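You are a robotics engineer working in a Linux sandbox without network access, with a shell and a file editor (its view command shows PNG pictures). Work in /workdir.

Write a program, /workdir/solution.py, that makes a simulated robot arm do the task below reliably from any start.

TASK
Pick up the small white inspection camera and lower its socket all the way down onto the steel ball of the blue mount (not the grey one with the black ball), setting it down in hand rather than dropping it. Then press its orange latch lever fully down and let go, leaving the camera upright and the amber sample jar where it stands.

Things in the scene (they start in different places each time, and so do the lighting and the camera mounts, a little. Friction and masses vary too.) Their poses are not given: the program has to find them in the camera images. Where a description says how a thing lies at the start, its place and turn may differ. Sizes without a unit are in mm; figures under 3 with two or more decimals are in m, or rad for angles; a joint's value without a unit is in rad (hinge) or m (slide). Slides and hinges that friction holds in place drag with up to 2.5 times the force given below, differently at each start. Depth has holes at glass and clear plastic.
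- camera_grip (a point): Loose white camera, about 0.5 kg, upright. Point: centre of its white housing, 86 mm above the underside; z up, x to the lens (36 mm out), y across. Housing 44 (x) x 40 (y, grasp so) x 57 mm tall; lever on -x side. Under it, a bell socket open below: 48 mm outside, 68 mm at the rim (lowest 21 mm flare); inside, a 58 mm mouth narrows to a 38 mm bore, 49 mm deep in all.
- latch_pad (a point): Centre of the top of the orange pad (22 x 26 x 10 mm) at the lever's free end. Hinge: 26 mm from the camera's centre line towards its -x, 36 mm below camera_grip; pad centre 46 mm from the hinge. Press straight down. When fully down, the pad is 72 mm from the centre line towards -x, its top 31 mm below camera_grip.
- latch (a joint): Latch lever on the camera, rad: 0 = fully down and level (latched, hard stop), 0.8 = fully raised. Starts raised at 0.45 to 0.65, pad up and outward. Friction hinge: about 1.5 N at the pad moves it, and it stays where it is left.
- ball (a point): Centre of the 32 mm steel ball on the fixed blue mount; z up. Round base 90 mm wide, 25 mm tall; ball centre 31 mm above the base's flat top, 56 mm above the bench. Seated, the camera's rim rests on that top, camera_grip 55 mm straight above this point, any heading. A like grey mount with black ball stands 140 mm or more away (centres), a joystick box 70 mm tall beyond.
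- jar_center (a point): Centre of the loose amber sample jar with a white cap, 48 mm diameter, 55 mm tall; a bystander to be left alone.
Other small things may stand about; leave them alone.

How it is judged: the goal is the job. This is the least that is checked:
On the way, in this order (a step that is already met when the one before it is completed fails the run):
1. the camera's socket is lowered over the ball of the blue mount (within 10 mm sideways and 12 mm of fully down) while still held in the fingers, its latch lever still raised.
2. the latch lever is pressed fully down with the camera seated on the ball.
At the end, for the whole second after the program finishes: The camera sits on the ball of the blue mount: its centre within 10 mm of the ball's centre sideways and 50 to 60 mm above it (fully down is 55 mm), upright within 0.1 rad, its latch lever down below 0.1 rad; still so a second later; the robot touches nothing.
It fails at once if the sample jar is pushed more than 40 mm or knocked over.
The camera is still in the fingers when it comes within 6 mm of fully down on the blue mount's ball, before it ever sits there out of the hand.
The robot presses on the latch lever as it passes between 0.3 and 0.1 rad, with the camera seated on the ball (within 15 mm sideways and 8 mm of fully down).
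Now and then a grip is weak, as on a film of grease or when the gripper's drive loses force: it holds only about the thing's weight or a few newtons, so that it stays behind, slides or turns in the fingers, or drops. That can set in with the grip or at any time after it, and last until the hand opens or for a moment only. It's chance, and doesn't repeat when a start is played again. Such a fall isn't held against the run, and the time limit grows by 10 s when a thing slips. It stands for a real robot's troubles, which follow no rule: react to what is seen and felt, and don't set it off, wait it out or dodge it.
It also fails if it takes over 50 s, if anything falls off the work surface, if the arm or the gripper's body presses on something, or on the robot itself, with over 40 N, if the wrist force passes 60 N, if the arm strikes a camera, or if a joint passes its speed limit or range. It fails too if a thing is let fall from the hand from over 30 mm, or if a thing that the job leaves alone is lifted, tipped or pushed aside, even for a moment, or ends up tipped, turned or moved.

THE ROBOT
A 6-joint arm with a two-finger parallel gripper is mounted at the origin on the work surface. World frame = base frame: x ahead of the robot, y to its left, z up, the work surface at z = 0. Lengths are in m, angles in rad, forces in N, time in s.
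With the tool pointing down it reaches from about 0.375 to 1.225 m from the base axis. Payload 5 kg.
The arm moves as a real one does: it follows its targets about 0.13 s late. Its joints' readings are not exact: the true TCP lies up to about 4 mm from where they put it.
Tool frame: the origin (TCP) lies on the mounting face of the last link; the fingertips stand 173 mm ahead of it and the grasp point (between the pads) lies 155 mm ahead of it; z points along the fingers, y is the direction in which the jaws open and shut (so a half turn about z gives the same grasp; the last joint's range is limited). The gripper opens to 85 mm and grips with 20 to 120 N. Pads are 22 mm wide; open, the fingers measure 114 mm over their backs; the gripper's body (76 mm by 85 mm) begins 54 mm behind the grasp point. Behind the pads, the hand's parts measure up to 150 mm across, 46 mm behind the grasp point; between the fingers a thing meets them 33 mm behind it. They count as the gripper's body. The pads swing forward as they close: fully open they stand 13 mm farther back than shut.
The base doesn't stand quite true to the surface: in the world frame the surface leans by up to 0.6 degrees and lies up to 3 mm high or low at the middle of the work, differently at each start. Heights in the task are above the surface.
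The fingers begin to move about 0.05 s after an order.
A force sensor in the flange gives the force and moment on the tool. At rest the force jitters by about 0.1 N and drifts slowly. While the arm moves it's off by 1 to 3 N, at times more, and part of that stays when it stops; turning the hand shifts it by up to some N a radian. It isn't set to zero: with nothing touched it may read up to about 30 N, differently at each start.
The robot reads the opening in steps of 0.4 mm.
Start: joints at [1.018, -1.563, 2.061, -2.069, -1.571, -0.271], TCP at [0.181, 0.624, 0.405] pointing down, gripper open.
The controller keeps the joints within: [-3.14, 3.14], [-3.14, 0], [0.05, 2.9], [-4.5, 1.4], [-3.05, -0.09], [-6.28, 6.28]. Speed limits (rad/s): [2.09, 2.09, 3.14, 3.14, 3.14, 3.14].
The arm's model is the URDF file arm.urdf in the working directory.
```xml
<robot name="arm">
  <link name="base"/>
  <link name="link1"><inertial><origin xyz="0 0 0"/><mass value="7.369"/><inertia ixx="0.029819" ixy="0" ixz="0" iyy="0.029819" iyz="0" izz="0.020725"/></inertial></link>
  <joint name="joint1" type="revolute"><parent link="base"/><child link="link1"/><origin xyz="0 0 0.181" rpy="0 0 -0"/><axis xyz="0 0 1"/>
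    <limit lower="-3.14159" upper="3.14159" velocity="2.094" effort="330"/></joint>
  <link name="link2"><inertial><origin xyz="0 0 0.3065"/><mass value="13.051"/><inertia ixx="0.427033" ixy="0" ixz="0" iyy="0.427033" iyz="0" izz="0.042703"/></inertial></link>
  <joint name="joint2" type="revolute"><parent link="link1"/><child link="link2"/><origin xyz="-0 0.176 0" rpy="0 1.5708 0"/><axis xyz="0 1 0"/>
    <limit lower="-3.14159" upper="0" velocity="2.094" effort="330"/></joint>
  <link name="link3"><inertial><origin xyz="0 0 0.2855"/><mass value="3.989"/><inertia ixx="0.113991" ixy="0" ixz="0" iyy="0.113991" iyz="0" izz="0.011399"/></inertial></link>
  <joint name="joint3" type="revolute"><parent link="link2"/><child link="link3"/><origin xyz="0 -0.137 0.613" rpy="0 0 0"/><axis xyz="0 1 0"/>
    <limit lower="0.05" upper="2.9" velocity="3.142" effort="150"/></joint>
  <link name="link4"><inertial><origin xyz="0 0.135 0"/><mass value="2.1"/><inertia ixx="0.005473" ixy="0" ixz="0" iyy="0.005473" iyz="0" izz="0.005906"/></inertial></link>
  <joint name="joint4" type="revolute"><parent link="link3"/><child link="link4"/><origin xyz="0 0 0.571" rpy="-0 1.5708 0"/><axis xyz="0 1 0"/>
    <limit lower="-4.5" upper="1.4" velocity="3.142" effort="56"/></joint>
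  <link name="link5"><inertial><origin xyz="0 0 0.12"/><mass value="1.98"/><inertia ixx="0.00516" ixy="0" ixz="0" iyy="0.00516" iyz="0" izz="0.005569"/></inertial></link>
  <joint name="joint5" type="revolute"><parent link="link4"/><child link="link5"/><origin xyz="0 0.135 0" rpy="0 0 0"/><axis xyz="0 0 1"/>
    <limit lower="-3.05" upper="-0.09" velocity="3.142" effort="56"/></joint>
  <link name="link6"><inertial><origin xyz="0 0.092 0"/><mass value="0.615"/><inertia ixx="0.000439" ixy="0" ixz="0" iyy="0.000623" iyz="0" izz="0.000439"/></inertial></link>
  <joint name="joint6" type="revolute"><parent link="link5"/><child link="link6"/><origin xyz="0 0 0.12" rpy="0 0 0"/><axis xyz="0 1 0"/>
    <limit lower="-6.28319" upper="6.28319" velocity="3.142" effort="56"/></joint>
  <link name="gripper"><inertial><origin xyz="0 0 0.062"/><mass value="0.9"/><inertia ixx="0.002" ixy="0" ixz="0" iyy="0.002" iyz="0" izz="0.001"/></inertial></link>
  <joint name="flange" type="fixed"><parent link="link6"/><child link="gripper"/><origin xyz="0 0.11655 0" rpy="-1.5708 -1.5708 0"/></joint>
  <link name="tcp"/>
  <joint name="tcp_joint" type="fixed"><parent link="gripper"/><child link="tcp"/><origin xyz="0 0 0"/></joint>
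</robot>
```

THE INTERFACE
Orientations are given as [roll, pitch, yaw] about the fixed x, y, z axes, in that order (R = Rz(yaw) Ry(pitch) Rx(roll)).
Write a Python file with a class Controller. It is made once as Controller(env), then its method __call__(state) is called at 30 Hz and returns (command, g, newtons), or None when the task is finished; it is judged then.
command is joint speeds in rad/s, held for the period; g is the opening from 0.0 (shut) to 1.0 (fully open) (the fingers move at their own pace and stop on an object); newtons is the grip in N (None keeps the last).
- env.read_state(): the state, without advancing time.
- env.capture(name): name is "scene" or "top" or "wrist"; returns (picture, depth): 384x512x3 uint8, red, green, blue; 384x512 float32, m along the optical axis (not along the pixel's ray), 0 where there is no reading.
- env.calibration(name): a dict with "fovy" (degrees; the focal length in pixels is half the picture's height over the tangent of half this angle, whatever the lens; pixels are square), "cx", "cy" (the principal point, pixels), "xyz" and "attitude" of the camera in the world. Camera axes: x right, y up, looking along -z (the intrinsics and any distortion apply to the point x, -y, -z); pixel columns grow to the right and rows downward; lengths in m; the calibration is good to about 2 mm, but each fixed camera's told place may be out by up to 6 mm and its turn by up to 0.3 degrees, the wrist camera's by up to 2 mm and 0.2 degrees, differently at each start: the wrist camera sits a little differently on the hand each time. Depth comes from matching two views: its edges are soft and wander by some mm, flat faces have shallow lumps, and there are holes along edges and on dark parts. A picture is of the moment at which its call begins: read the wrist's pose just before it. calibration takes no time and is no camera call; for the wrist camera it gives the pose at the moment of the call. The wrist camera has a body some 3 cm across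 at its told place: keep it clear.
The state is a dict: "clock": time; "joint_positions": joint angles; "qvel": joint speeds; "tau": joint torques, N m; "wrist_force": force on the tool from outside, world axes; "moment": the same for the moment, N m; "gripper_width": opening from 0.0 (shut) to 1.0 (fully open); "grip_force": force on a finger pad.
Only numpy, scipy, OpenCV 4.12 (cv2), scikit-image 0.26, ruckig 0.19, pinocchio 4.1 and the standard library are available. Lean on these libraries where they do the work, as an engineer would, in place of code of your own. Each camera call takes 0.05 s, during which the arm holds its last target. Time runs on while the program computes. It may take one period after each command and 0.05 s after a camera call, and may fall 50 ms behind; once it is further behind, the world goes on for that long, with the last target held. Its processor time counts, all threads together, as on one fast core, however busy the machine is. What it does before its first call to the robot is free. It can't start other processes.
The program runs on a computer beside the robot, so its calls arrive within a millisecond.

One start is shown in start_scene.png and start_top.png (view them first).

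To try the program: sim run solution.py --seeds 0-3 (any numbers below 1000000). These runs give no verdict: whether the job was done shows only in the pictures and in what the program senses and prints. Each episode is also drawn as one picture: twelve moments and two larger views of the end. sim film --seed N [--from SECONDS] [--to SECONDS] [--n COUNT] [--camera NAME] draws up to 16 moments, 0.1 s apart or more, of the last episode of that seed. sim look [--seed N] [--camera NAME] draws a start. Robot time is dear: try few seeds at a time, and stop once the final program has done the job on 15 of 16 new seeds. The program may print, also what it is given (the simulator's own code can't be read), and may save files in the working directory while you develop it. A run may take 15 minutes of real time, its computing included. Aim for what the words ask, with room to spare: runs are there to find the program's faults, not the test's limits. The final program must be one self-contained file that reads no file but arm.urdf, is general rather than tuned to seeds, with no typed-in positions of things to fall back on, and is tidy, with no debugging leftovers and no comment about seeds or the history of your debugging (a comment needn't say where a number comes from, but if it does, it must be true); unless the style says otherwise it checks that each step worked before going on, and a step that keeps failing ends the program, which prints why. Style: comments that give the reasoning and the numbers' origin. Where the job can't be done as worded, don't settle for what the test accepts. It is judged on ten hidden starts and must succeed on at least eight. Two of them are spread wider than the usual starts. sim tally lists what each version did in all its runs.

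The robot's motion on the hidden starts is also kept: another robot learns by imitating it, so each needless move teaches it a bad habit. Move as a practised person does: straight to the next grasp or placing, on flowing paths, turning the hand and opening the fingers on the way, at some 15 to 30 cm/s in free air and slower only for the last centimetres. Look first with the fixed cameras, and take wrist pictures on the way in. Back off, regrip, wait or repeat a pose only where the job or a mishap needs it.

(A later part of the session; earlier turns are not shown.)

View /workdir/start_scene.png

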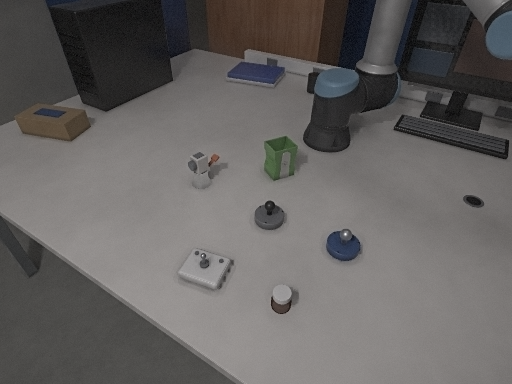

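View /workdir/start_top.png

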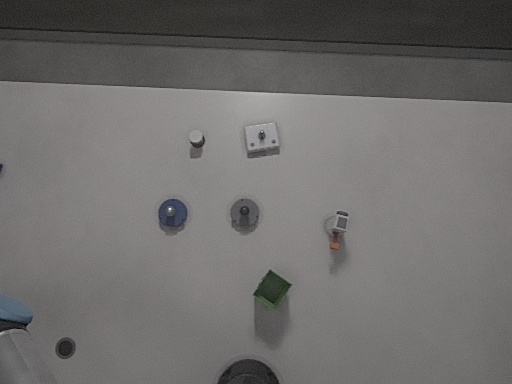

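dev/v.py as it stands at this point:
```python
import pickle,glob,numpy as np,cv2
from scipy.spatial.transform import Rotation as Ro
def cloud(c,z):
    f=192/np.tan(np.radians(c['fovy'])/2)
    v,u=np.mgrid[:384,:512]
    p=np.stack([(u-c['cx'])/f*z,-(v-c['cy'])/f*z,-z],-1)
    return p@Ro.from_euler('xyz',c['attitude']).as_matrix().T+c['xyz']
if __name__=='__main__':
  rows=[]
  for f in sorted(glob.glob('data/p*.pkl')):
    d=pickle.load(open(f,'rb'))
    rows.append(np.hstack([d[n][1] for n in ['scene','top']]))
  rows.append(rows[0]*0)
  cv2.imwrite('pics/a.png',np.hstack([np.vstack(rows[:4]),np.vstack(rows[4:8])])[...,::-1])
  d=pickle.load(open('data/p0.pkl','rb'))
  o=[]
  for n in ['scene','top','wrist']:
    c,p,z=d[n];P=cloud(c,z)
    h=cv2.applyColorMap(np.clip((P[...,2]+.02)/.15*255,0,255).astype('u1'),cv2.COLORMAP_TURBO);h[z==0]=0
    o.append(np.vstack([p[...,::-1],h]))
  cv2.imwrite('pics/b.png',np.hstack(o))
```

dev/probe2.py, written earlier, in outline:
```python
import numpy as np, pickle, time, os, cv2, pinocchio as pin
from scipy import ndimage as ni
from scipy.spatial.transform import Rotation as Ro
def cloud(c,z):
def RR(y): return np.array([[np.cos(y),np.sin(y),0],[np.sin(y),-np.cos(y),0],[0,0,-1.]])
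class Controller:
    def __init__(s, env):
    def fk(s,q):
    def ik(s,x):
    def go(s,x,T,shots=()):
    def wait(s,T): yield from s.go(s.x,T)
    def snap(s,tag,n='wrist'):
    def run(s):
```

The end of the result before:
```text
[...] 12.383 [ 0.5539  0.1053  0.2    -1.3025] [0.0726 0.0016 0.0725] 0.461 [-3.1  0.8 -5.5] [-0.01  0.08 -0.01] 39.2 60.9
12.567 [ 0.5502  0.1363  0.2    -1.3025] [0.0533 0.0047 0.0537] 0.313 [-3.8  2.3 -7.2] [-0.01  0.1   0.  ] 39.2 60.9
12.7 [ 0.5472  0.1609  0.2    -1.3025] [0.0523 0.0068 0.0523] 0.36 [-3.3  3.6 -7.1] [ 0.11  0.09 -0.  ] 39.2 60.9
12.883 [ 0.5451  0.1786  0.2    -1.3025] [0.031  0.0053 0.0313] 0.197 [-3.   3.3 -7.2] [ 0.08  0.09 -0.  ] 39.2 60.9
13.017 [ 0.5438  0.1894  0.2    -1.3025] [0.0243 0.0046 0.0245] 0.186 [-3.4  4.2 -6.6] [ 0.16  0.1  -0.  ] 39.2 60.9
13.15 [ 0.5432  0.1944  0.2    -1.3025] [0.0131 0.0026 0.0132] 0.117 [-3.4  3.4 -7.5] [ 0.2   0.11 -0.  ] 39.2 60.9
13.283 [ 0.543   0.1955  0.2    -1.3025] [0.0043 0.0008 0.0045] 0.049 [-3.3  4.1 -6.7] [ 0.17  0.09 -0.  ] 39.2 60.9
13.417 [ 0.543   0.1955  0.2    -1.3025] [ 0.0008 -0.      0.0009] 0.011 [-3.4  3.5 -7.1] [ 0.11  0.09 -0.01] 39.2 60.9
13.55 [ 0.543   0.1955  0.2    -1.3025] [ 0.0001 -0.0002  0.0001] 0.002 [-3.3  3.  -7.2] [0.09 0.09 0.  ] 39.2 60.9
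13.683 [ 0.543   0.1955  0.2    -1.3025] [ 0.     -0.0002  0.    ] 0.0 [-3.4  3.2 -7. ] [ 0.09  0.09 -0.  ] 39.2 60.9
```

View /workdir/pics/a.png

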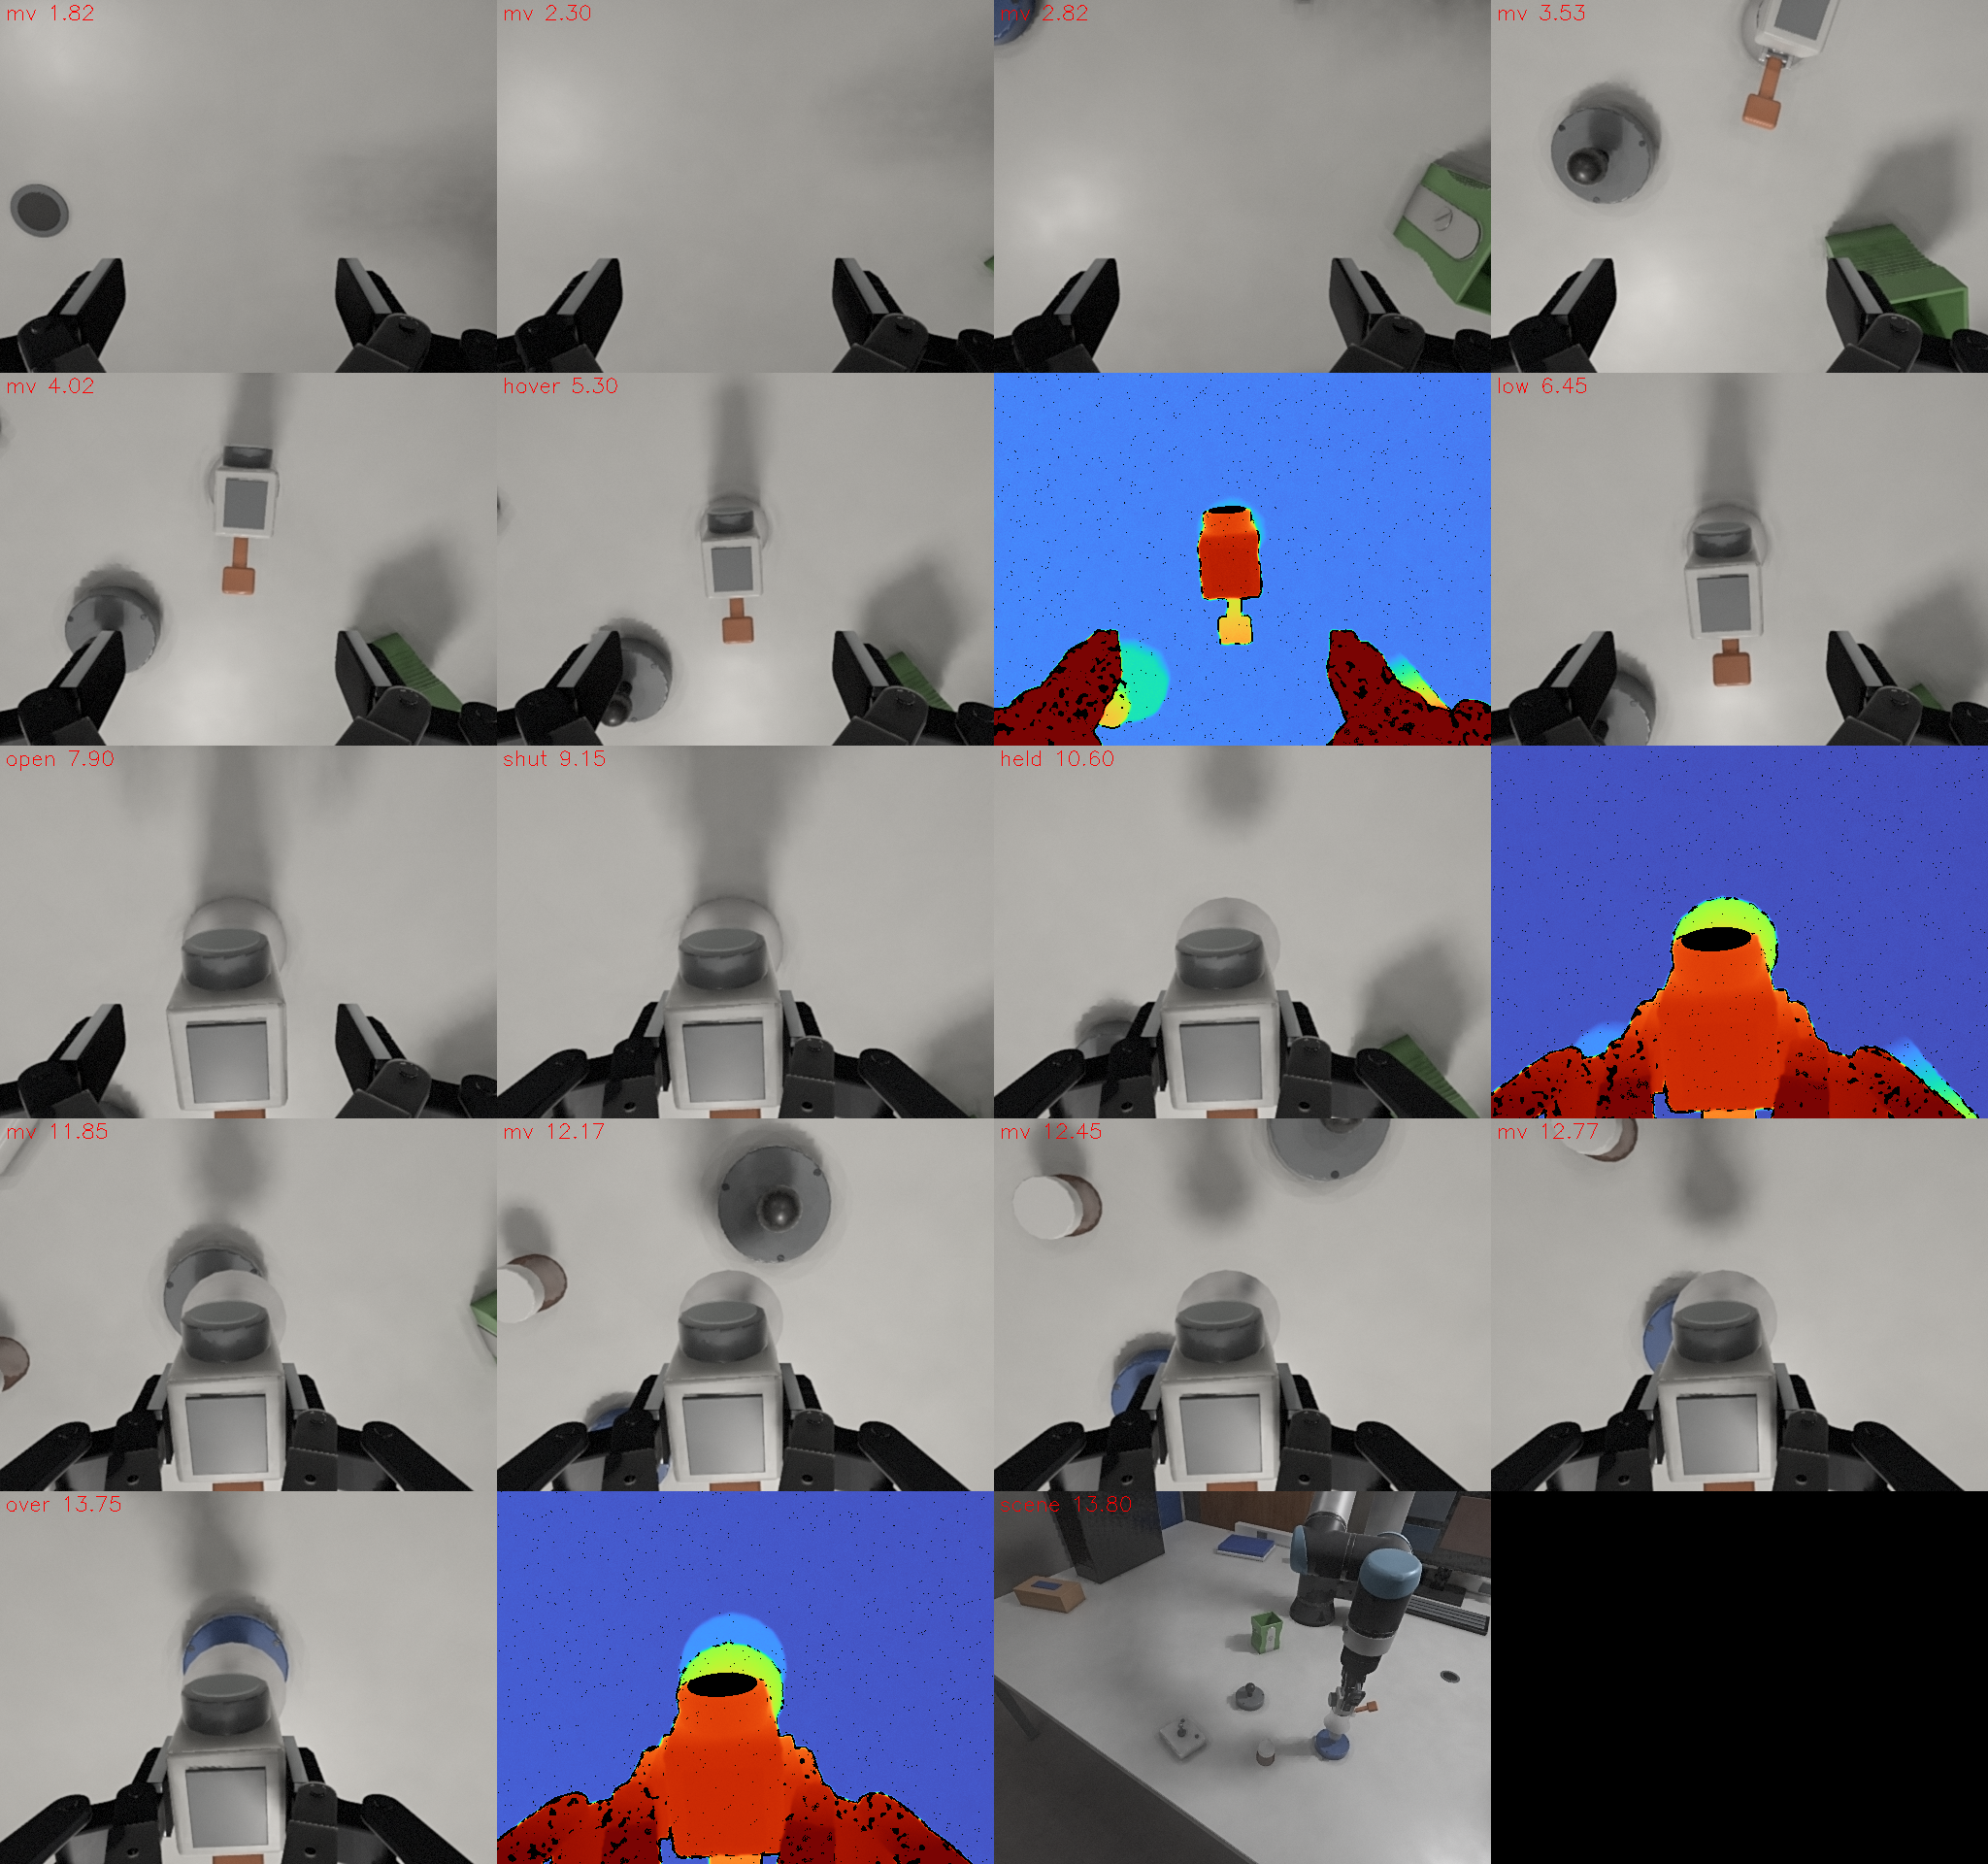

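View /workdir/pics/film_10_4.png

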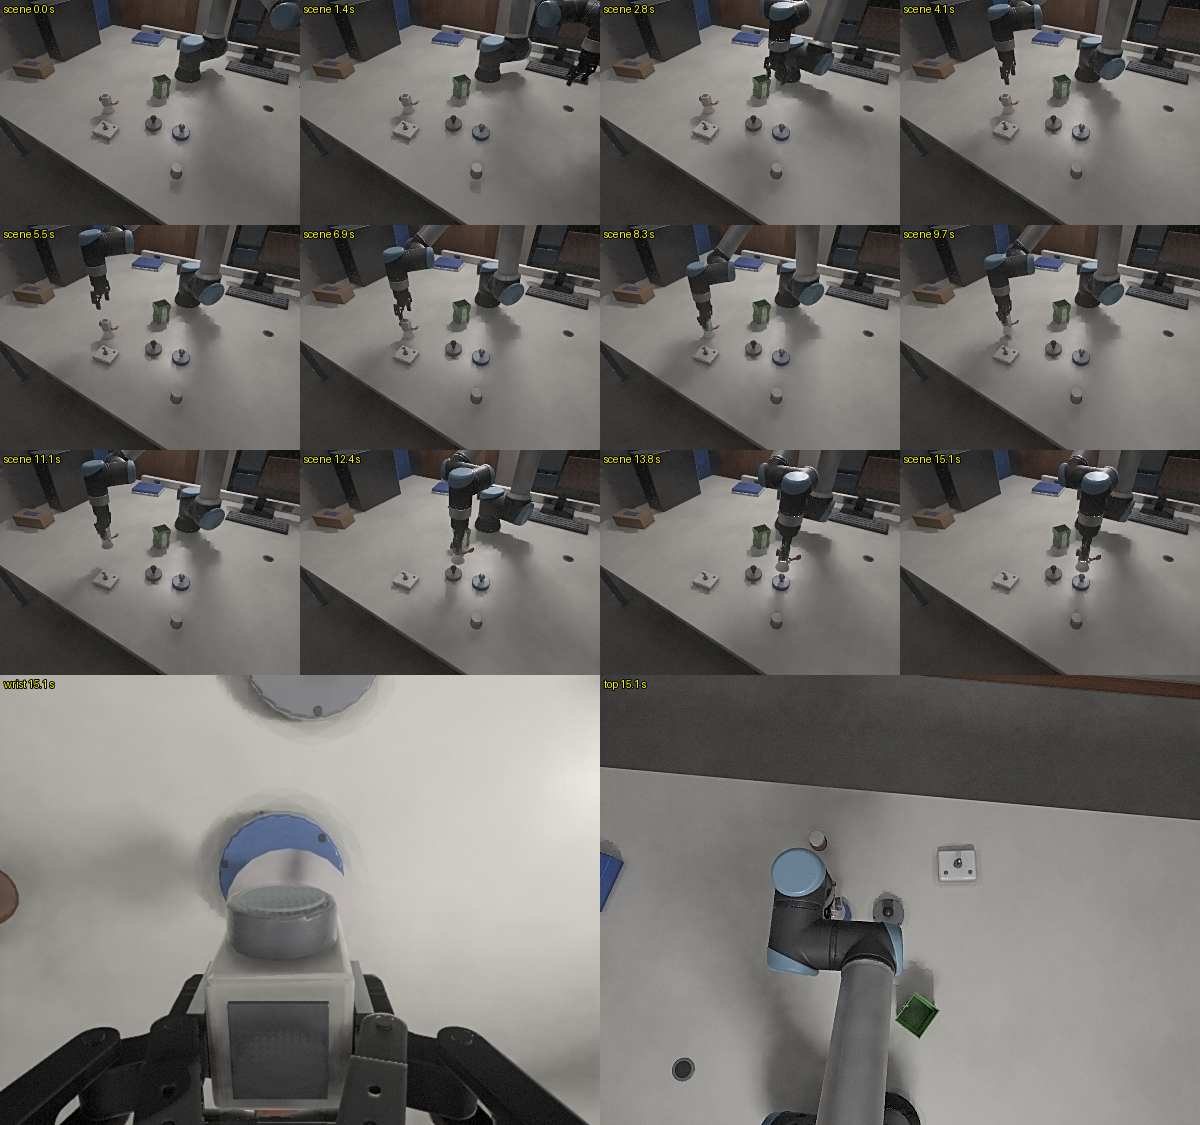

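```bash
cd /workdir; cat > dev/v4.py <<'E'
import sys;sys.path.insert(0,'dev')
from v import *
from probe2 import Controller
C=Controller(None)
out=[]
for nm in ('w538','w594'):
    info,pics,log=pickle.load(open(f'data/{nm}.pkl','rb'))
    held=[p for p in pics if p[0]=='shut'][0]
    p0,R0=C.fk(held[4]['joint_positions'])
    for tag,c,p,z,st in pics:
        if tag in('hover','shut','over'):
            P=cloud(c,z)[z>0];col=p[z>0][:,::-1]
            pp,R=C.fk(st['joint_positions']) if tag=='over' else (p0,R0)
            Q=(P-pp)@R*[1,-1,-1]*1000
            k=(abs(Q[:,0])<90)&(abs(Q[:,1])<50)&(Q[:,2]<40);Q=Q[k];col=col[k]
            im=np.full((900,600,3),(255,230,200),'u1')
            o=np.argsort(Q[:,2]);im[(150-Q[o,1]*3).astype(int).clip(0,299),(300+Q[o,0]*3).astype(int)]=col[o]
            k=abs(Q[:,1])<4;im[(440-Q[k,2]*3).astype(int).clip(0,899),(300+Q[k,0]*3).astype(int)]=0
            for x in(-22,0,22,34,36,45):cv2.line(im,(300+3*x,0),(300+3*x,900),(0,0,255))
            for y in(-20,0,20):cv2.line(im,(0,150+3*y),(600,150+3*y),(0,0,255))
            out.append(im)
cv2.imwrite('pics/a.png',np.vstack([np.hstack(out[:3]),np.hstack(out[3:])]))
E
python dev/v4.py
```

View /workdir/pics/a.png

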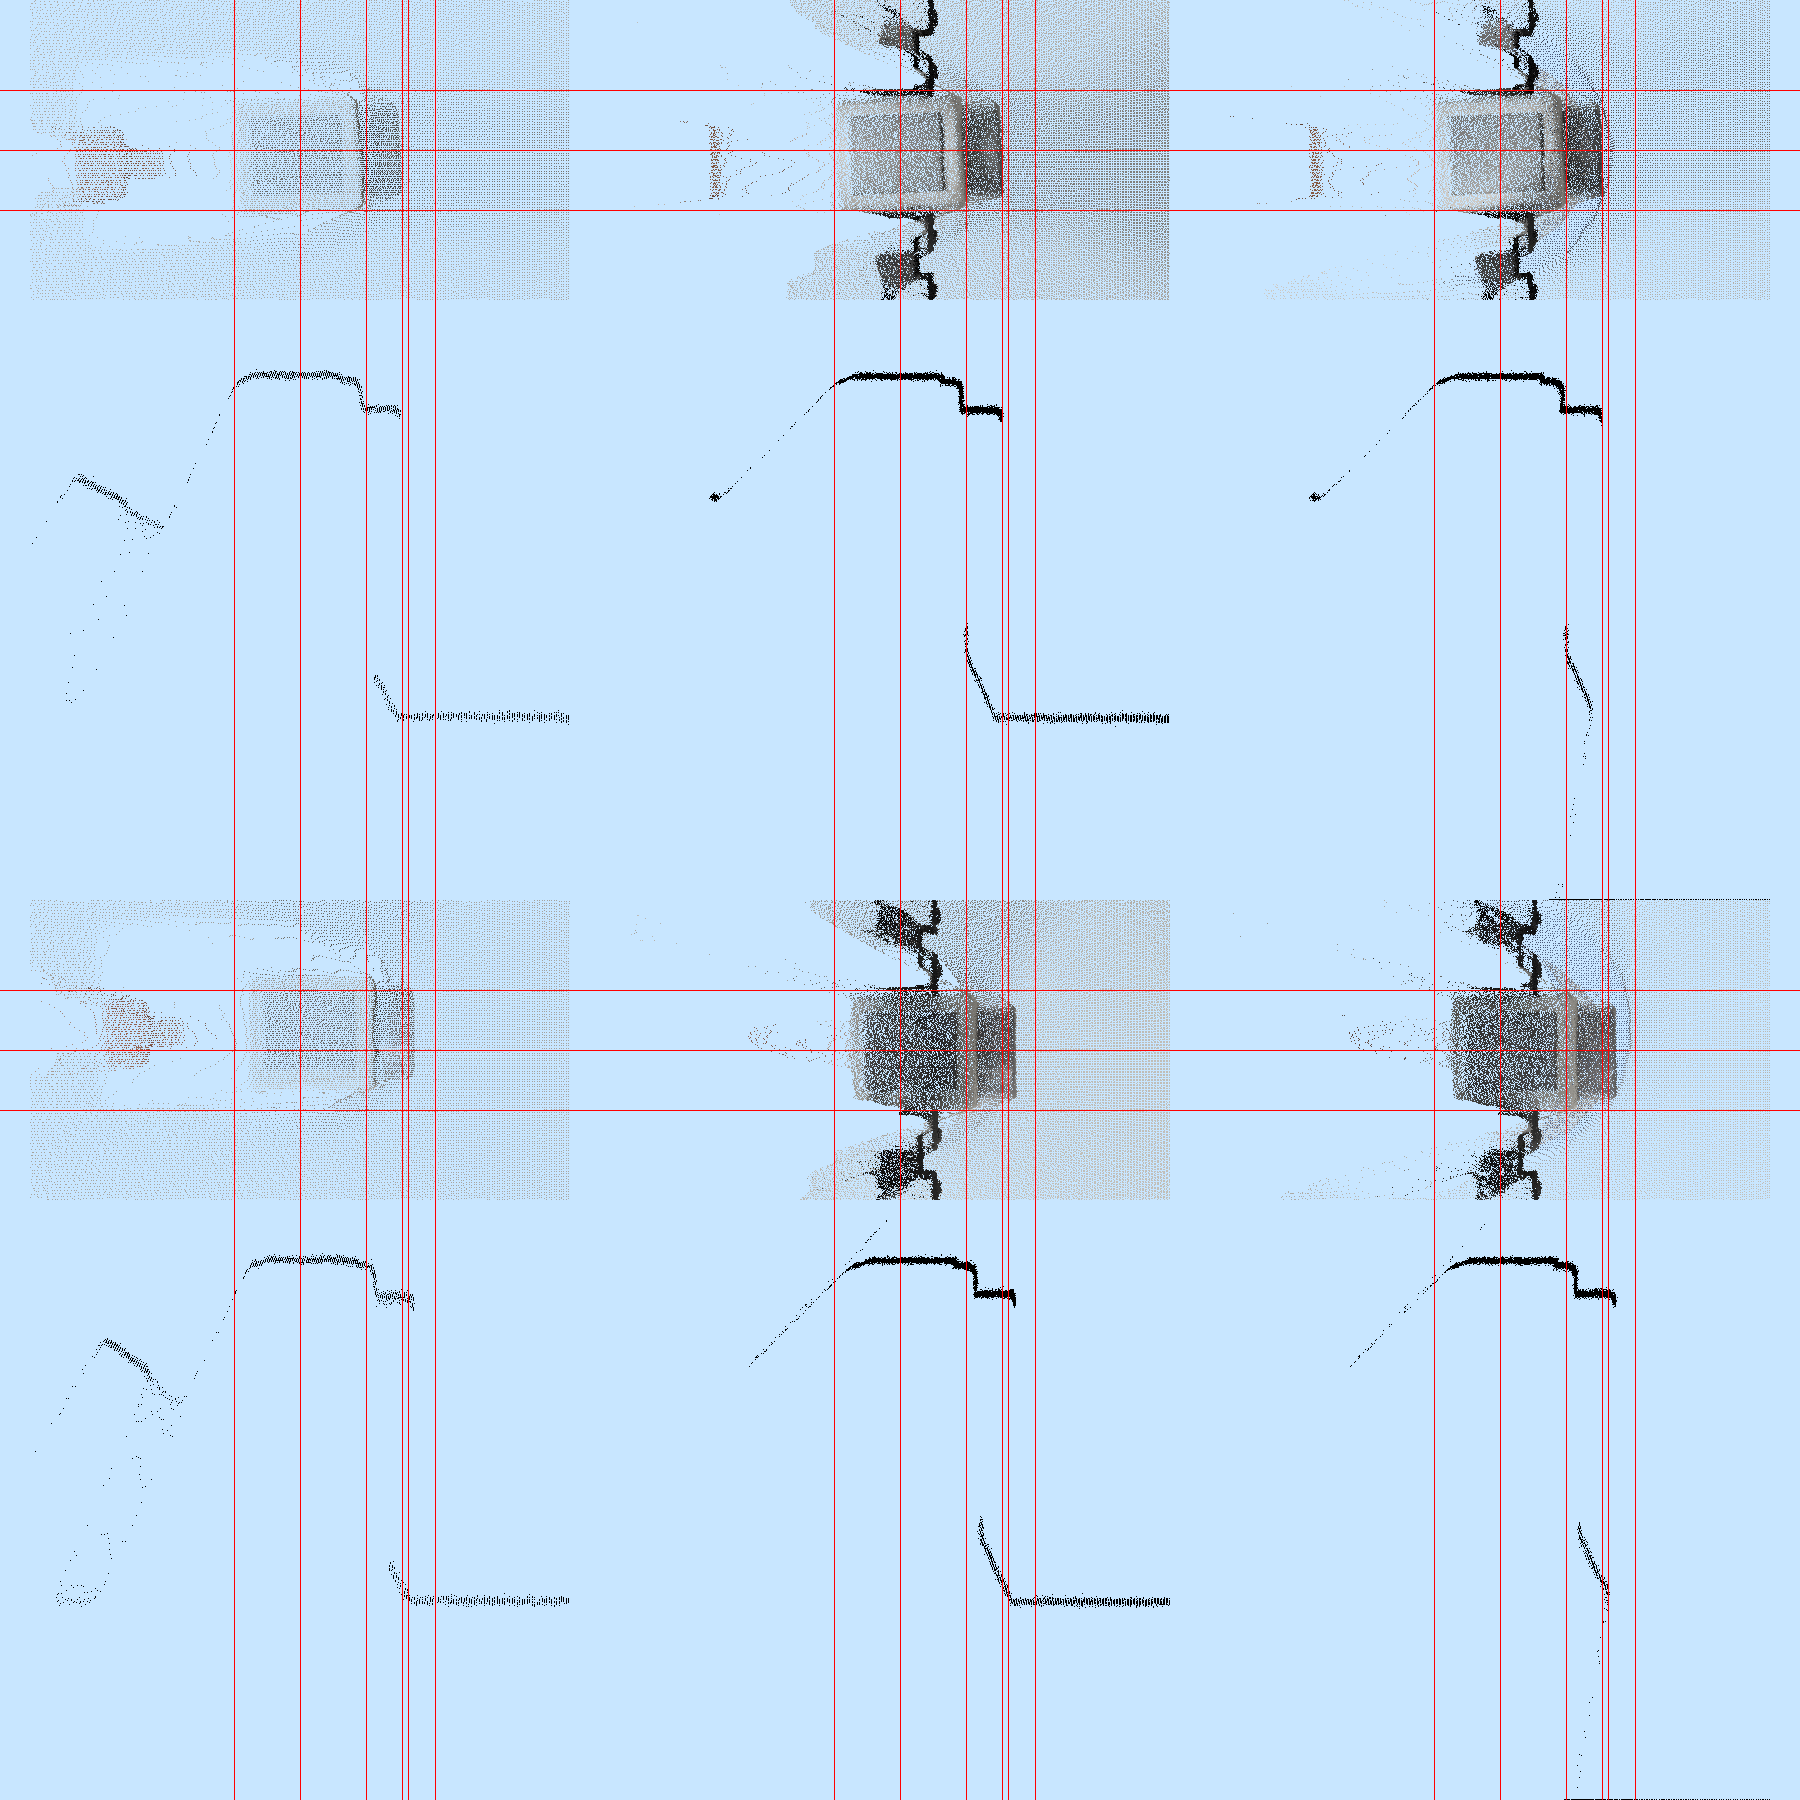

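```bash
cd /workdir; cat > solution.py <<'E'
"""Seat the inspection camera on the blue ball mount and press its latch down."""
from collections import deque
from dataclasses import dataclass

import cv2
import numpy as np
import pinocchio as pin
import ruckig
from scipy import ndimage
from scipy.optimize import least_squares

DT = 1 / 30
UP = np.array([0.0, 0.0, 1.0])

GRASP_AHEAD = 0.155
TIP_AHEAD = 0.018
OPENING = 0.085
GRIP_N = 50.0

GRIP_HEIGHT = 0.086
TOP = 0.0285
HINGE = np.array([-0.026, 0.0, -0.036])
LEVER = 0.046
PAD_DOWN = np.array([-0.072, 0.0, -0.031])
BASE_RADIUS = 0.045
BASE_HEIGHT = 0.025
BALL_TOP = 0.072
GRASP_ABOVE = 0.003
CLEARANCE = 0.025


class Failure(Exception):
    pass


class Mishap(Exception):
    pass


def norm(v):
    return np.linalg.norm(v, axis=-1)


def turn(angle):
    return pin.exp3(UP * angle)


def heading(rotation):
    return np.arctan2(rotation[1, 0], rotation[0, 0])


def tilt(rotation):
    return np.arccos(np.clip(rotation[2, 2], -1, 1))


def pointing_down(yaw):
    return turn(yaw) @ np.diag([1.0, -1.0, -1.0])


def local(pose, points):
    return (points - pose.translation) @ pose.rotation


def thin(points, count):
    return points[::len(points) // count + 1]


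class View:
    def __init__(self, calibration, picture, depth):
        self.focal = depth.shape[0] / 2 / np.tan(np.radians(calibration["fovy"]) / 2)
        self.origin = np.asarray(calibration["xyz"], float)
        rotation = pin.rpy.rpyToMatrix(np.asarray(calibration["attitude"], float))
        rows, columns = np.indices(depth.shape, np.float32)
        rays = np.dstack([(columns - float(calibration["cx"])) / float(self.focal),
                          (float(calibration["cy"]) - rows) / float(self.focal), -np.ones_like(rows)])
        self.points = cv2.transform(rays * depth[..., None], np.c_[rotation, self.origin])
        self.depth = depth
        self.valid = depth > 0
        hsv = cv2.cvtColor(picture, cv2.COLOR_RGB2HSV)
        self.orange = cv2.inRange(hsv, (3, 80, 35), (18, 255, 255)) > 0
        self.blue = cv2.inRange(hsv, (100, 45, 25), (125, 255, 255)) > 0
        self.value = hsv[..., 2]

    def faces(self):
        smooth = cv2.blur(cv2.medianBlur(self.depth, 3), (3, 3))
        step = cv2.magnitude(cv2.Sobel(smooth, cv2.CV_32F, 1, 0), cv2.Sobel(smooth, cv2.CV_32F, 0, 1)) / 8
        return self.valid & (step * self.focal < 4 * self.depth)

    def within(self, centre, radius):
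        box = cv2.inRange(self.points, tuple(centre - radius), tuple(centre + radius))
        return self.valid & (box > 0)


def box_distance(p, half, rounding):
    d = np.abs(p) - (np.array(half) - rounding)
    return norm(np.maximum(d, 0)) + np.minimum(d.max(axis=1), 0) - rounding


def body_distance(p):
    x, y, z = p.T
    housing = box_distance(p, (0.022, 0.020, 0.027), 0.003)
    panel = box_distance(p, (0.015, 0.0135, TOP), 0.0)
    lens = np.maximum(np.hypot(y, z) - 0.017, np.abs(x - 0.018) - 0.018)
    r = np.hypot(x, y)
    wall = np.minimum(r - 0.024, 0.903 * (r - 0.034) + 0.430 * (z + GRIP_HEIGHT))
    socket = np.maximum(wall, np.abs(z + 0.059) - 0.027)
    return np.minimum(np.minimum(housing, panel), np.minimum(lens, socket))


def lever_distance(p, latch):
    p = (p - HINGE) @ pin.exp3(np.array([0.0, latch, 0.0]))
    pad = box_distance(p + (LEVER, 0, 0), (0.011, 0.013, 0.005), 0.002)
    shank = box_distance(p + (LEVER / 2, 0, 0), (LEVER / 2, 0.005, 0.003), 0.001)
    return np.minimum(pad, shank)


@dataclass
class Sighting:
    pose: pin.SE3
    latch: float
    support: float
    lever_points: int


def fit_camera(body, lever, pose, latch, scales, upright=False):
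    body, lever = thin(body, 500), thin(lever, 120)
    body, lever = local(pose, body), local(pose, lever)
    unit = np.array([0.001] * 3 + [0.02] * 4)
    pull = np.array([0.05, 0.05, 0.05, 0.05, 0.05, 0.05, 0.05])
    if upright:
        pull[3:5] = 30

    def distances(x):
        x = x * unit
        rotation = pin.exp3(x[3:6])
        return np.r_[body_distance((body - x[:3]) @ rotation),
                     lever_distance((lever - x[:3]) @ rotation, latch + x[6])]

    def residuals(x, scale):
        d = distances(x) / scale
        return np.r_[np.sign(d) * np.sqrt(np.log1p(d * d)), pull * x]

    x = np.zeros(7)
    for scale in scales:
        x = least_squares(residuals, x, args=(scale,), method="lm", x_scale=1.0, xtol=1e-2, ftol=2e-3, max_nfev=48).x
    support = np.mean(np.abs(distances(x)) < 2 * scales[-1])
    x = x * unit
    return Sighting(pose * pin.SE3(pin.exp3(x[3:6]), x[:3]), latch + x[6], support, len(lever))


def sight_camera(view, pose, latch, hand, width, slack=0.012, upright=False):
    keep = view.within(pose.translation, 0.1) & view.faces()
    keep[1::2] = False
    keep[:, 1::2] = False
    points, orange = view.points[keep].astype(float), view.orange[keep]
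    p, h = local(pose, points), local(hand, points)
    finger = (np.abs(h[:, 0]) < 0.022) & (np.abs(h[:, 1]) > width / 2 - 0.003) & (h[:, 2] < TIP_AHEAD + 0.004)
    body = ~orange & ~finger & (body_distance(p) < slack) & (p[:, 2] > 0.006 - GRIP_HEIGHT)
    lever = orange & (lever_distance(p, latch) < 0.03)
    if body.sum() < 100:
        return None
    seen = fit_camera(points[body], points[lever], pose, latch, (0.003, 0.001), upright)
    return seen if seen.support > 0.6 else None


def sight_mount(view, seat):
    offset = view.points - seat.astype(np.float32)
    radius, height = np.hypot(offset[..., 0], offset[..., 1]), offset[..., 2]
    flat = view.valid & (radius < BASE_RADIUS - 0.003) & (np.abs(height) < 0.01) & view.faces()
    if flat.sum() < 60:
        return None
    level = np.median(height[flat])
    height = height - level
    hidden = cv2.dilate((view.valid & (height > 0.006)).astype(np.uint8), np.ones((7, 7))) > 0
    edge = view.valid & ~hidden & (np.abs(height + BASE_HEIGHT / 2) < 0.006) & (np.abs(radius - BASE_RADIUS) < 0.015)
    if edge.sum() < 30:
        return None
    rays = view.points[edge] - view.origin
    levels = seat[2] + level - np.array([0, BASE_HEIGHT / 2])
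    crossings = view.origin[:2] + rays[:, :2] * ((levels[:, None] - view.origin[2]) / rays[:, 2])[..., None]

    def residuals(shift):
        return np.r_[(norm(crossings - seat[:2] - shift / 1000).min(axis=0) - BASE_RADIUS) * 1000, 0.3 * shift]

    fit = least_squares(residuals, np.zeros(2), loss="soft_l1")
    if np.median(np.abs(fit.fun)) > 1.5:
        return None
    return seat + np.r_[fit.x / 1000, level]


class Bench:
    def __init__(self, top):
        points = top.points[::4, ::4][self.reachable(top)[::4, ::4]]
        terms = np.c_[points[:, :2], np.ones(len(points))]
        self.plane = np.zeros(3)
        for band in (0.025, 0.008):
            near = np.abs(points[:, 2] - terms @ self.plane) < band
            self.plane = np.linalg.lstsq(terms[near], points[near, 2], rcond=None)[0]

    @staticmethod
    def reachable(view):
        radius = np.hypot(view.points[..., 0], view.points[..., 1])
        return view.valid & (radius > 0.2) & (radius < 1.225)

    def level(self, p):
        return p[..., 0] * self.plane[0] + p[..., 1] * self.plane[1] + self.plane[2]

    def height(self, p):
        return p[..., 2] - self.level(p)

    def things(self, view):
        height = self.height(view.points)
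        labels, _ = ndimage.label(self.reachable(view) & (height > 0.013) & (height < 0.22), np.ones((3, 3)))
        for index, window in enumerate(ndimage.find_objects(labels), 1):
            mask = labels[window] == index
            if mask.sum() >= 40:
                yield view.points[window][mask].astype(float), view.orange[window][mask], view.blue[window][mask]


def find_mount(bench, things):
    best, best_share = None, 0.15
    for points, _, blue in things:
        height = bench.height(points)
        base = blue & (np.abs(height - BASE_HEIGHT) < 0.008)
        if base.sum() < 30:
            continue
        centre = np.median(points[base], axis=0)
        for _ in range(4):
            disc = (norm((points - centre)[:, :2]) < BASE_RADIUS + 0.012) & (height > 0.017)
            if not disc.any():
                break
            centre[:2] = cv2.minEnclosingCircle(points[disc, :2].astype(np.float32))[0]
        radius = norm((points - centre)[:, :2])
        ball = (radius < 0.022) & (np.abs(height - BALL_TOP + 0.008) < 0.016)
        share = blue[radius < BASE_RADIUS].mean() if ball.sum() >= 8 else 0
        if share > best_share:
            best, best_share = np.r_[centre[:2], bench.level(centre) + BASE_HEIGHT], share
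    return best


def find_standing_camera(bench, things):
    everything = np.vstack([t[0] for t in things])
    oranges = np.vstack([t[0][t[1]] for t in things])
    best = None
    for points, _, _ in things:
        roof = np.abs(bench.height(points) - GRIP_HEIGHT - TOP) < 0.007
        if roof.sum() < 30:
            continue
        centre = np.median(points[roof], axis=0)
        centre[2] = bench.level(centre) + GRIP_HEIGHT
        reach = norm((oranges - centre)[:, :2])
        lever = oranges[(reach > 0.035) & (reach < 0.095) & (bench.height(oranges) > 0.035)]
        if len(lever) < 8:
            continue
        ahead = centre - np.median(lever, axis=0)
        pose = pin.SE3(turn(np.arctan2(ahead[1], ahead[0])), centre)
        body = everything[(norm((everything - centre)[:, :2]) < 0.04) & (bench.height(everything) > 0.09)]
        seen = fit_camera(body, lever, pose, 0.55, (0.004,), upright=True)
        if seen.support > 0.6 and (best is None or seen.support > best.support):
            best = seen
    return best


class Stroke:
    def __init__(self, shift, spin, speed, acceleration):
        self.shift, self.spin, self.time = shift, spin, 0.0
        length = max(norm(shift), norm(spin) * speed / 1.2, 1e-6)
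        request = ruckig.InputParameter(1)
        request.target_position = [1.0]
        request.max_velocity = [speed / length]
        request.max_acceleration = [acceleration / length]
        request.max_jerk = [6 * acceleration / length]
        self.profile = ruckig.Trajectory(1)
        ruckig.Ruckig(1).calculate(request, self.profile)

    @property
    def left(self):
        return max(self.profile.duration - self.time, 0.0)

    @property
    def done(self):
        return self.profile.at_time(min(self.time, self.profile.duration))[0][0]


class Path:
    def __init__(self, pose):
        self.restart(pose)

    def restart(self, pose):
        self.start, self.strokes, self.pace = pose.copy(), [], 1.0

    def pose(self, final=False):
        position, rotation = self.start.translation.copy(), self.start.rotation.copy()
        for stroke in self.strokes:
            done = 1.0 if final else stroke.done
            position += done * stroke.shift
            rotation = pin.exp3(done * stroke.spin) @ rotation
        return pin.SE3(rotation, position)

    @property
    def goal(self):
        return self.pose(final=True)

    @property
    def left(self):
        return max((stroke.left for stroke in self.strokes), default=0.0)

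    def to(self, position, rotation=None, speed=0.28, acceleration=0.7):
        goal = self.goal
        spin = np.zeros(3) if rotation is None else pin.log3(rotation @ goal.rotation.T)
        self.strokes.append(Stroke(position - goal.translation, spin, speed, acceleration))
        return self.strokes[-1]

    def by(self, shift, **limits):
        return self.to(self.goal.translation + shift, **limits)

    def nudge(self, shift):
        self.start.translation = self.start.translation + shift

    def advance(self):
        for stroke in self.strokes:
            stroke.time += DT * self.pace
        if self.strokes and self.left == 0:
            self.start, self.strokes = self.goal, []


class Arm:
    def __init__(self):
        self.model = pin.buildModelFromUrdf("arm.urdf")
        self.data = self.model.createData()
        self.tcp = self.model.getFrameId("tcp")
        self.tool = pin.SE3(np.eye(3), UP * GRASP_AHEAD)

    def pose(self, q):
        pin.framesForwardKinematics(self.model, self.data, q)
        return self.data.oMf[self.tcp] * self.tool

    def joints(self, pose, q, rounds=3):
        wanted = pose * self.tool.inverse()
        for _ in range(rounds):
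            pin.framesForwardKinematics(self.model, self.data, q)
            error = pin.log6(self.data.oMf[self.tcp].actInv(wanted)).vector
            jacobian = pin.computeFrameJacobian(self.model, self.data, q, self.tcp, pin.LOCAL)
            q = q + np.linalg.solve(jacobian.T @ jacobian + 1e-6 * np.eye(6), jacobian.T @ error)
        return np.clip(q, self.model.lowerPositionLimit + 0.03, self.model.upperPositionLimit - 0.03)


class Controller:
    def __init__(self, env):
        self.env = env
        self.arm = Arm()
        self.path = None
        self.opening, self.grip = OPENING, GRIP_N
        self.forces = deque(maxlen=8)
        self.holding = False
        self.steps = self.job()

    def __call__(self, state):
        self.state = state
        self.hand = self.arm.pose(np.asarray(state["joint_positions"]))
        self.width = state["gripper_width"] * OPENING
        self.forces.append(np.asarray(state["wrist_force"]))
        if self.path is None:
            self.target = np.array(state["joint_positions"])
            self.path = Path(self.hand)
        try:
            next(self.steps)
        except StopIteration:
            return None
        except Failure as reason:
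            print(f"Giving up: {reason}")
            return None
        self.path.advance()
        speeds = (self.arm.joints(self.path.pose(), self.target) - self.target) / DT
        speeds /= max(1.0, np.max(np.abs(speeds) / (0.7 * self.arm.model.velocityLimit)))
        self.target = self.target + speeds * DT
        return speeds, self.opening / OPENING, self.grip

    def say(self, text):
        print(f"{self.state['clock']:5.1f} s  {text}")

    def look(self, name="wrist"):
        self.hand = self.arm.pose(np.asarray(self.env.read_state()["joint_positions"]))
        calibration = self.env.calibration(name)
        return View(calibration, *self.env.capture(name))

    def until(self, condition, seconds=8.0):
        for _ in range(round(seconds / DT)):
            if condition():
                return True
            yield from self.tick()
        return False

    def tick(self):
        yield
        if self.holding and self.width < 0.03:
            raise Mishap("the camera has left the fingers")

    def wait(self, seconds):
        yield from self.until(lambda: False, seconds)

    def arrive(self, tolerance=0.001):
        yield from self.until(lambda: self.path.left == 0)
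        yield from self.until(lambda: norm(self.hand.translation - self.path.goal.translation) < tolerance, 0.5)

    def aside(self, position):
        return norm((self.hand.translation - position)[:2])

    def job(self):
        self.survey()
        try:
            yield from self.pick()
            yield from self.carry()
            yield from self.seat_camera()
        except Mishap as what:
            self.say(f"MISHAP {what}")
            self.holding = False
            self.path.restart(self.path.pose())
            yield from self.wait(1)
            self.look()
            return
        yield from self.latch_camera()

    def survey(self):
        top = self.look("top")
        self.bench = Bench(top)
        things = list(self.bench.things(top))
        self.seat = find_mount(self.bench, things)
        self.camera = find_standing_camera(self.bench, things)
        if self.seat is None or self.camera is None:
            raise Failure("not found")
        points = np.vstack([t[0] for t in things])
        p = local(self.camera.pose, points)
        own = (np.hypot(p[:, 0], p[:, 1]) < 0.05) | ((np.abs(p[:, 0] + 0.06) < 0.035) & (np.abs(p[:, 1]) < 0.03))
        self.obstacles = points[~own]
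        self.say(f"camera {self.camera.pose.translation.round(4)} {heading(self.camera.pose.rotation):.2f} {self.camera.latch:.2f} {self.camera.support:.2f} mount {self.seat.round(4)}")

    def highest(self, start, end, radius):
        line, offset = (end - start)[:2], (self.obstacles - start)[:, :2]
        along = np.clip(offset @ line / max(line @ line, 1e-9), 0, 1)
        near = norm(offset - along[:, None] * line) < radius
        return self.obstacles[near, 2].max(initial=self.bench.level(end))

    def grasp_pose(self, flipped):
        pose = self.camera.pose
        return pose.act(UP * GRASP_ABOVE), pointing_down(heading(pose.rotation) + np.pi * flipped)

    def pick(self):
        start, coarse = self.hand.translation, self.camera.pose.translation.copy()
        swing = np.arctan2(coarse[1], coarse[0]) - np.arctan2(start[1], start[0])
        flipped = np.cos(heading(self.camera.pose.rotation) - heading(self.hand.rotation) - swing / 2) < 0
        grasp, rotation = self.grasp_pose(flipped)
        hover = max(coarse[2] + TOP, self.highest(start, grasp, 0.08)) + TIP_AHEAD + CLEARANCE + 0.01
        approach = self.path.to(np.r_[grasp[:2], hover], rotation)
        yield from self.until(lambda: approach.left < 0.3)
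        self.path.by(UP * (coarse[2] + TOP + 0.012 - hover), speed=0.15, acceleration=0.5)
        yield from self.until(lambda: self.aside(grasp) < 0.025)
        seen = sight_camera(self.look(), self.camera.pose, self.camera.latch, self.hand, self.width, 0.02, True)
        if seen is None:
            raise Failure("no wrist sight")
        self.camera = seen
        error = seen.pose.translation - coarse
        self.seat = self.seat + error
        self.obstacles = self.obstacles + error
        self.say(f"wrist corr {(error*1000).round(1)} {heading(seen.pose.rotation):.2f} latch {seen.latch:.2f} sup {seen.support:.2f} flipped {flipped}")
        self.path.to(*self.grasp_pose(flipped), speed=0.12, acceleration=0.5)
        yield from self.arrive(0.004)
        self.opening = 0.0
        yield from self.until(lambda: self.state["grip_force"] > 0.8 * self.grip, 0.9)
        if not 0.034 < self.width < 0.046:
            raise Mishap("the fingers did not close on the housing")
        self.in_hand = self.hand.actInv(self.camera.pose)
        self.holding = True

    def check_hold(self, view):
        seen = sight_camera(view, self.hand * self.in_hand, self.camera.latch, self.hand, self.width)
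        if seen is None:
            raise Mishap("the camera is not where it was in the fingers")
        in_hand = self.hand.actInv(seen.pose)
        self.say(f"in hand {(in_hand.translation*1000).round(1)} moved {((in_hand.translation-self.in_hand.translation)*1000).round(1)} tilt {tilt(seen.pose.rotation):.3f} yaw {heading(in_hand.rotation):.3f} sup {seen.support:.2f}")
        self.in_hand, self.camera = in_hand, seen

    def carry(self):
        start = self.hand.translation.copy()
        rim = max(self.highest(start, self.seat, 0.05), self.highest(start, self.seat, 0.1) - 0.04) + CLEARANCE
        lift = self.path.by(UP * (rim + GRIP_HEIGHT - self.camera.pose.translation[2]), speed=0.2, acceleration=0.6)
        yield from self.until(lambda: self.hand.translation[2] > start[2] + 0.015)
        self.check_hold(self.look())
        yield from self.until(lambda: lift.left < 0.35)
        goal = self.path.goal
        over = np.r_[(self.seat - goal.rotation @ self.in_hand.translation)[:2], goal.translation[2]]
        travel = self.path.to(over, speed=0.25, acceleration=0.6)
        yield from self.until(lambda: travel.left < 0.2)
        self.path.by(UP * (self.seat[2] - BASE_HEIGHT + BALL_TOP + 0.008 - rim), speed=0.1, acceleration=0.3)
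        yield from self.until(lambda: self.aside(over) < 0.005)

    def seat_camera(self):
        view = self.look()
        self.check_hold(view)
        seat = sight_mount(view, self.seat)
        self.say(f"mount corr {None if seat is None else ((seat-self.seat)*1000).round(1)}")
        if seat is not None:
            self.seat = seat
        goal = self.path.goal
        bore = self.in_hand.act(UP * -0.055)
        seated = self.seat + UP * 0.031 - goal.rotation @ bore
        self.path.to(np.r_[seated[:2], goal.translation[2]], speed=0.05, acceleration=0.3)
        rest = np.mean(self.forces, axis=0)
        speed = 0.0
        while True:
            force = self.forces[-1] - rest
            gap = self.hand.translation[2] - seated[2]
            if force[2] > 4 and gap < 0.004:
                break
            if gap < -0.005 or norm(force) > 25:
                raise Mishap("no seat")
            speed = min(speed + 0.4 * DT, np.clip(4 * (self.path.pose().translation[2] - seated[2]), 0.008, 0.07))
            self.path.nudge(-UP * speed * DT)
            yield from self.tick()
        self.say(f"seated gap {gap*1000:.1f} force {force.round(1)}")
        self.path.restart(self.hand)
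        self.holding = False
        self.camera.pose = self.hand * self.in_hand
        self.opening = 0.06
        yield from self.until(lambda: self.width > 0.048, 1.0)

    def latch_camera(self):
        pose = pin.SE3(turn(heading(self.camera.pose.rotation)), self.camera.pose.translation)
        down = pose.act(PAD_DOWN) + UP * TIP_AHEAD
        self.path.to(down + UP * 0.048, speed=0.18)
        yield from self.until(lambda: self.aside(pose.translation) > 0.025)
        self.opening = 0.0
        yield from self.until(lambda: self.path.left < 0.1 and self.width < 0.025)
        rest = np.mean(self.forces, axis=0)
        speed = 0.0
        while True:
            force = self.forces[-1] - rest
            gap = self.hand.translation[2] - down[2]
            if norm(force) > 12 or gap < -0.003:
                break
            speed = min(speed + 0.4 * DT, np.clip(4 * (self.path.pose().translation[2] - down[2]), 0.01, 0.05))
            self.path.nudge(-UP * speed * DT)
            yield from self.tick()
        self.say(f"pressed gap {gap*1000:.1f} force {force.round(1)}")
        self.path.restart(self.hand)
        self.path.by(UP * 0.07, speed=0.15, acceleration=0.5)
        yield from self.arrive(0.005)
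        seen = sight_camera(self.look(), pose, 0.0, self.hand, self.width)
        self.say(f"final {((seen.pose.translation-self.seat)*1000).round(1)} tilt {tilt(seen.pose.rotation):.3f} latch {seen.latch:.3f} n {seen.lever_points} sup {seen.support:.2f}")
E
cat > dev/hook.py <<'E'

import pickle, time
_Base = Controller
class _Env:
    def __init__(s, env): s.env=env; s.pics=[]
    def read_state(s): return s.env.read_state()
    def calibration(s,n): return s.env.calibration(n)
    def capture(s,n):
        st=s.env.read_state(); c=s.env.calibration(n); p,z=s.env.capture(n); s.pics.append((n,c,p,z,st)); return p,z
class Controller(_Base):
    def __init__(s, env):
        super().__init__(_Env(env)); s.log=[]
    def __call__(s, st):
        try: r=super().__call__(st)
        except Exception:
            import traceback; print(traceback.format_exc()); r=None
        s.log.append((st,s.hand.homogeneous,s.path.pose().homogeneous,r))
        if r is None:
            tag='%05d'%(abs(s.env.pics[0][1]['xyz'][0])*1e7%1e5); print('tag',tag)
            pickle.dump((s.env.pics,s.log),open(f'/workdir/data/r{tag}.pkl','wb'))
        return r
E
cat > dev/run.sh <<'E'
cd /workdir; cat solution.py $2 dev/hook.py > dev/t.py; sim run dev/t.py --seeds $1
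E
cat > dev/off.py <<'E'
import sys,pickle,glob,time;sys.path.insert(0,'.')
from solution import *
np.set_printoptions(precision=4,suppress=True,linewidth=200)
for f in sorted(glob.glob('data/p*.pkl')):
    d=pickle.load(open(f,'rb'));t=time.process_time()
    top=View(*d['top']);b=Bench(top);th=list(b.things(top));m=find_mount(b,th);c=find_standing_camera(b,th)
    print(m,c.pose.translation,heading(c.pose.rotation),c.latch,c.support,time.process_time()-t)
A=Arm()
for nm in('w538','w594'):
    info,pics,log=pickle.load(open(f'data/{nm}.pkl','rb'))
    top=View(*pics[0][1:4]);b=Bench(top);th=list(b.things(top));m=find_mount(b,th);c=find_standing_camera(b,th)
    print(m,c.pose.translation,heading(c.pose.rotation),c.latch)
    ih=None
    for tag,cal,p,z,st in pics[4:-1]:
        t=time.process_time();v=View(cal,p,z);h=A.pose(st['joint_positions'])
        s=sight_camera(v,c.pose if ih is None else h*ih,c.latch,h,st['gripper_width']*.085,.02,False)
        t=time.process_time()-t
        if s: print(tag,s.pose.translation,h.actInv(s.pose).translation,pin.rpy.matrixToRpy(s.pose.rotation),round(s.latch,3),round(s.support,2),s.lever_points,round(t,3))
        if tag=='shut':ih=h.actInv(s.pose)
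        if ih is not None:t=time.process_time();print('     mount',sight_mount(v,m),time.process_time()-t)
E
OMP_NUM_THREADS=1 python dev/off.py
```

```text
[0.6182 0.2019 0.026 ] [ 0.5092 -0.1699  0.0845] -0.046319860366617074 0.6172013560007346 0.9776951672862454 0.027319956999999895
[0.5968 0.3258 0.032 ] [ 0.5419 -0.1432  0.0885] -1.121440039325695 0.4585157204787693 0.9793103448275862 0.023263368000000062
[0.6146 0.3163 0.0247] [ 0.6042 -0.2483  0.0792] -2.965259874730545 0.5773203151058058 0.958041958041958 0.019513336000000048
[0.4597 0.3554 0.024 ] [ 0.6067 -0.1213  0.0786] 1.8461162933637956 0.47574643234854824 0.9468085106382979 0.018165869000000057
Traceback (most recent call last):
  File "/workdir/dev/off.py", line 7, in <module>
    print(m,c.pose.translation,heading(c.pose.rotation),c.latch,c.support,time.process_time()-t)
            ^^^^^^
AttributeError: 'NoneType' object has no attribute 'pose'
```

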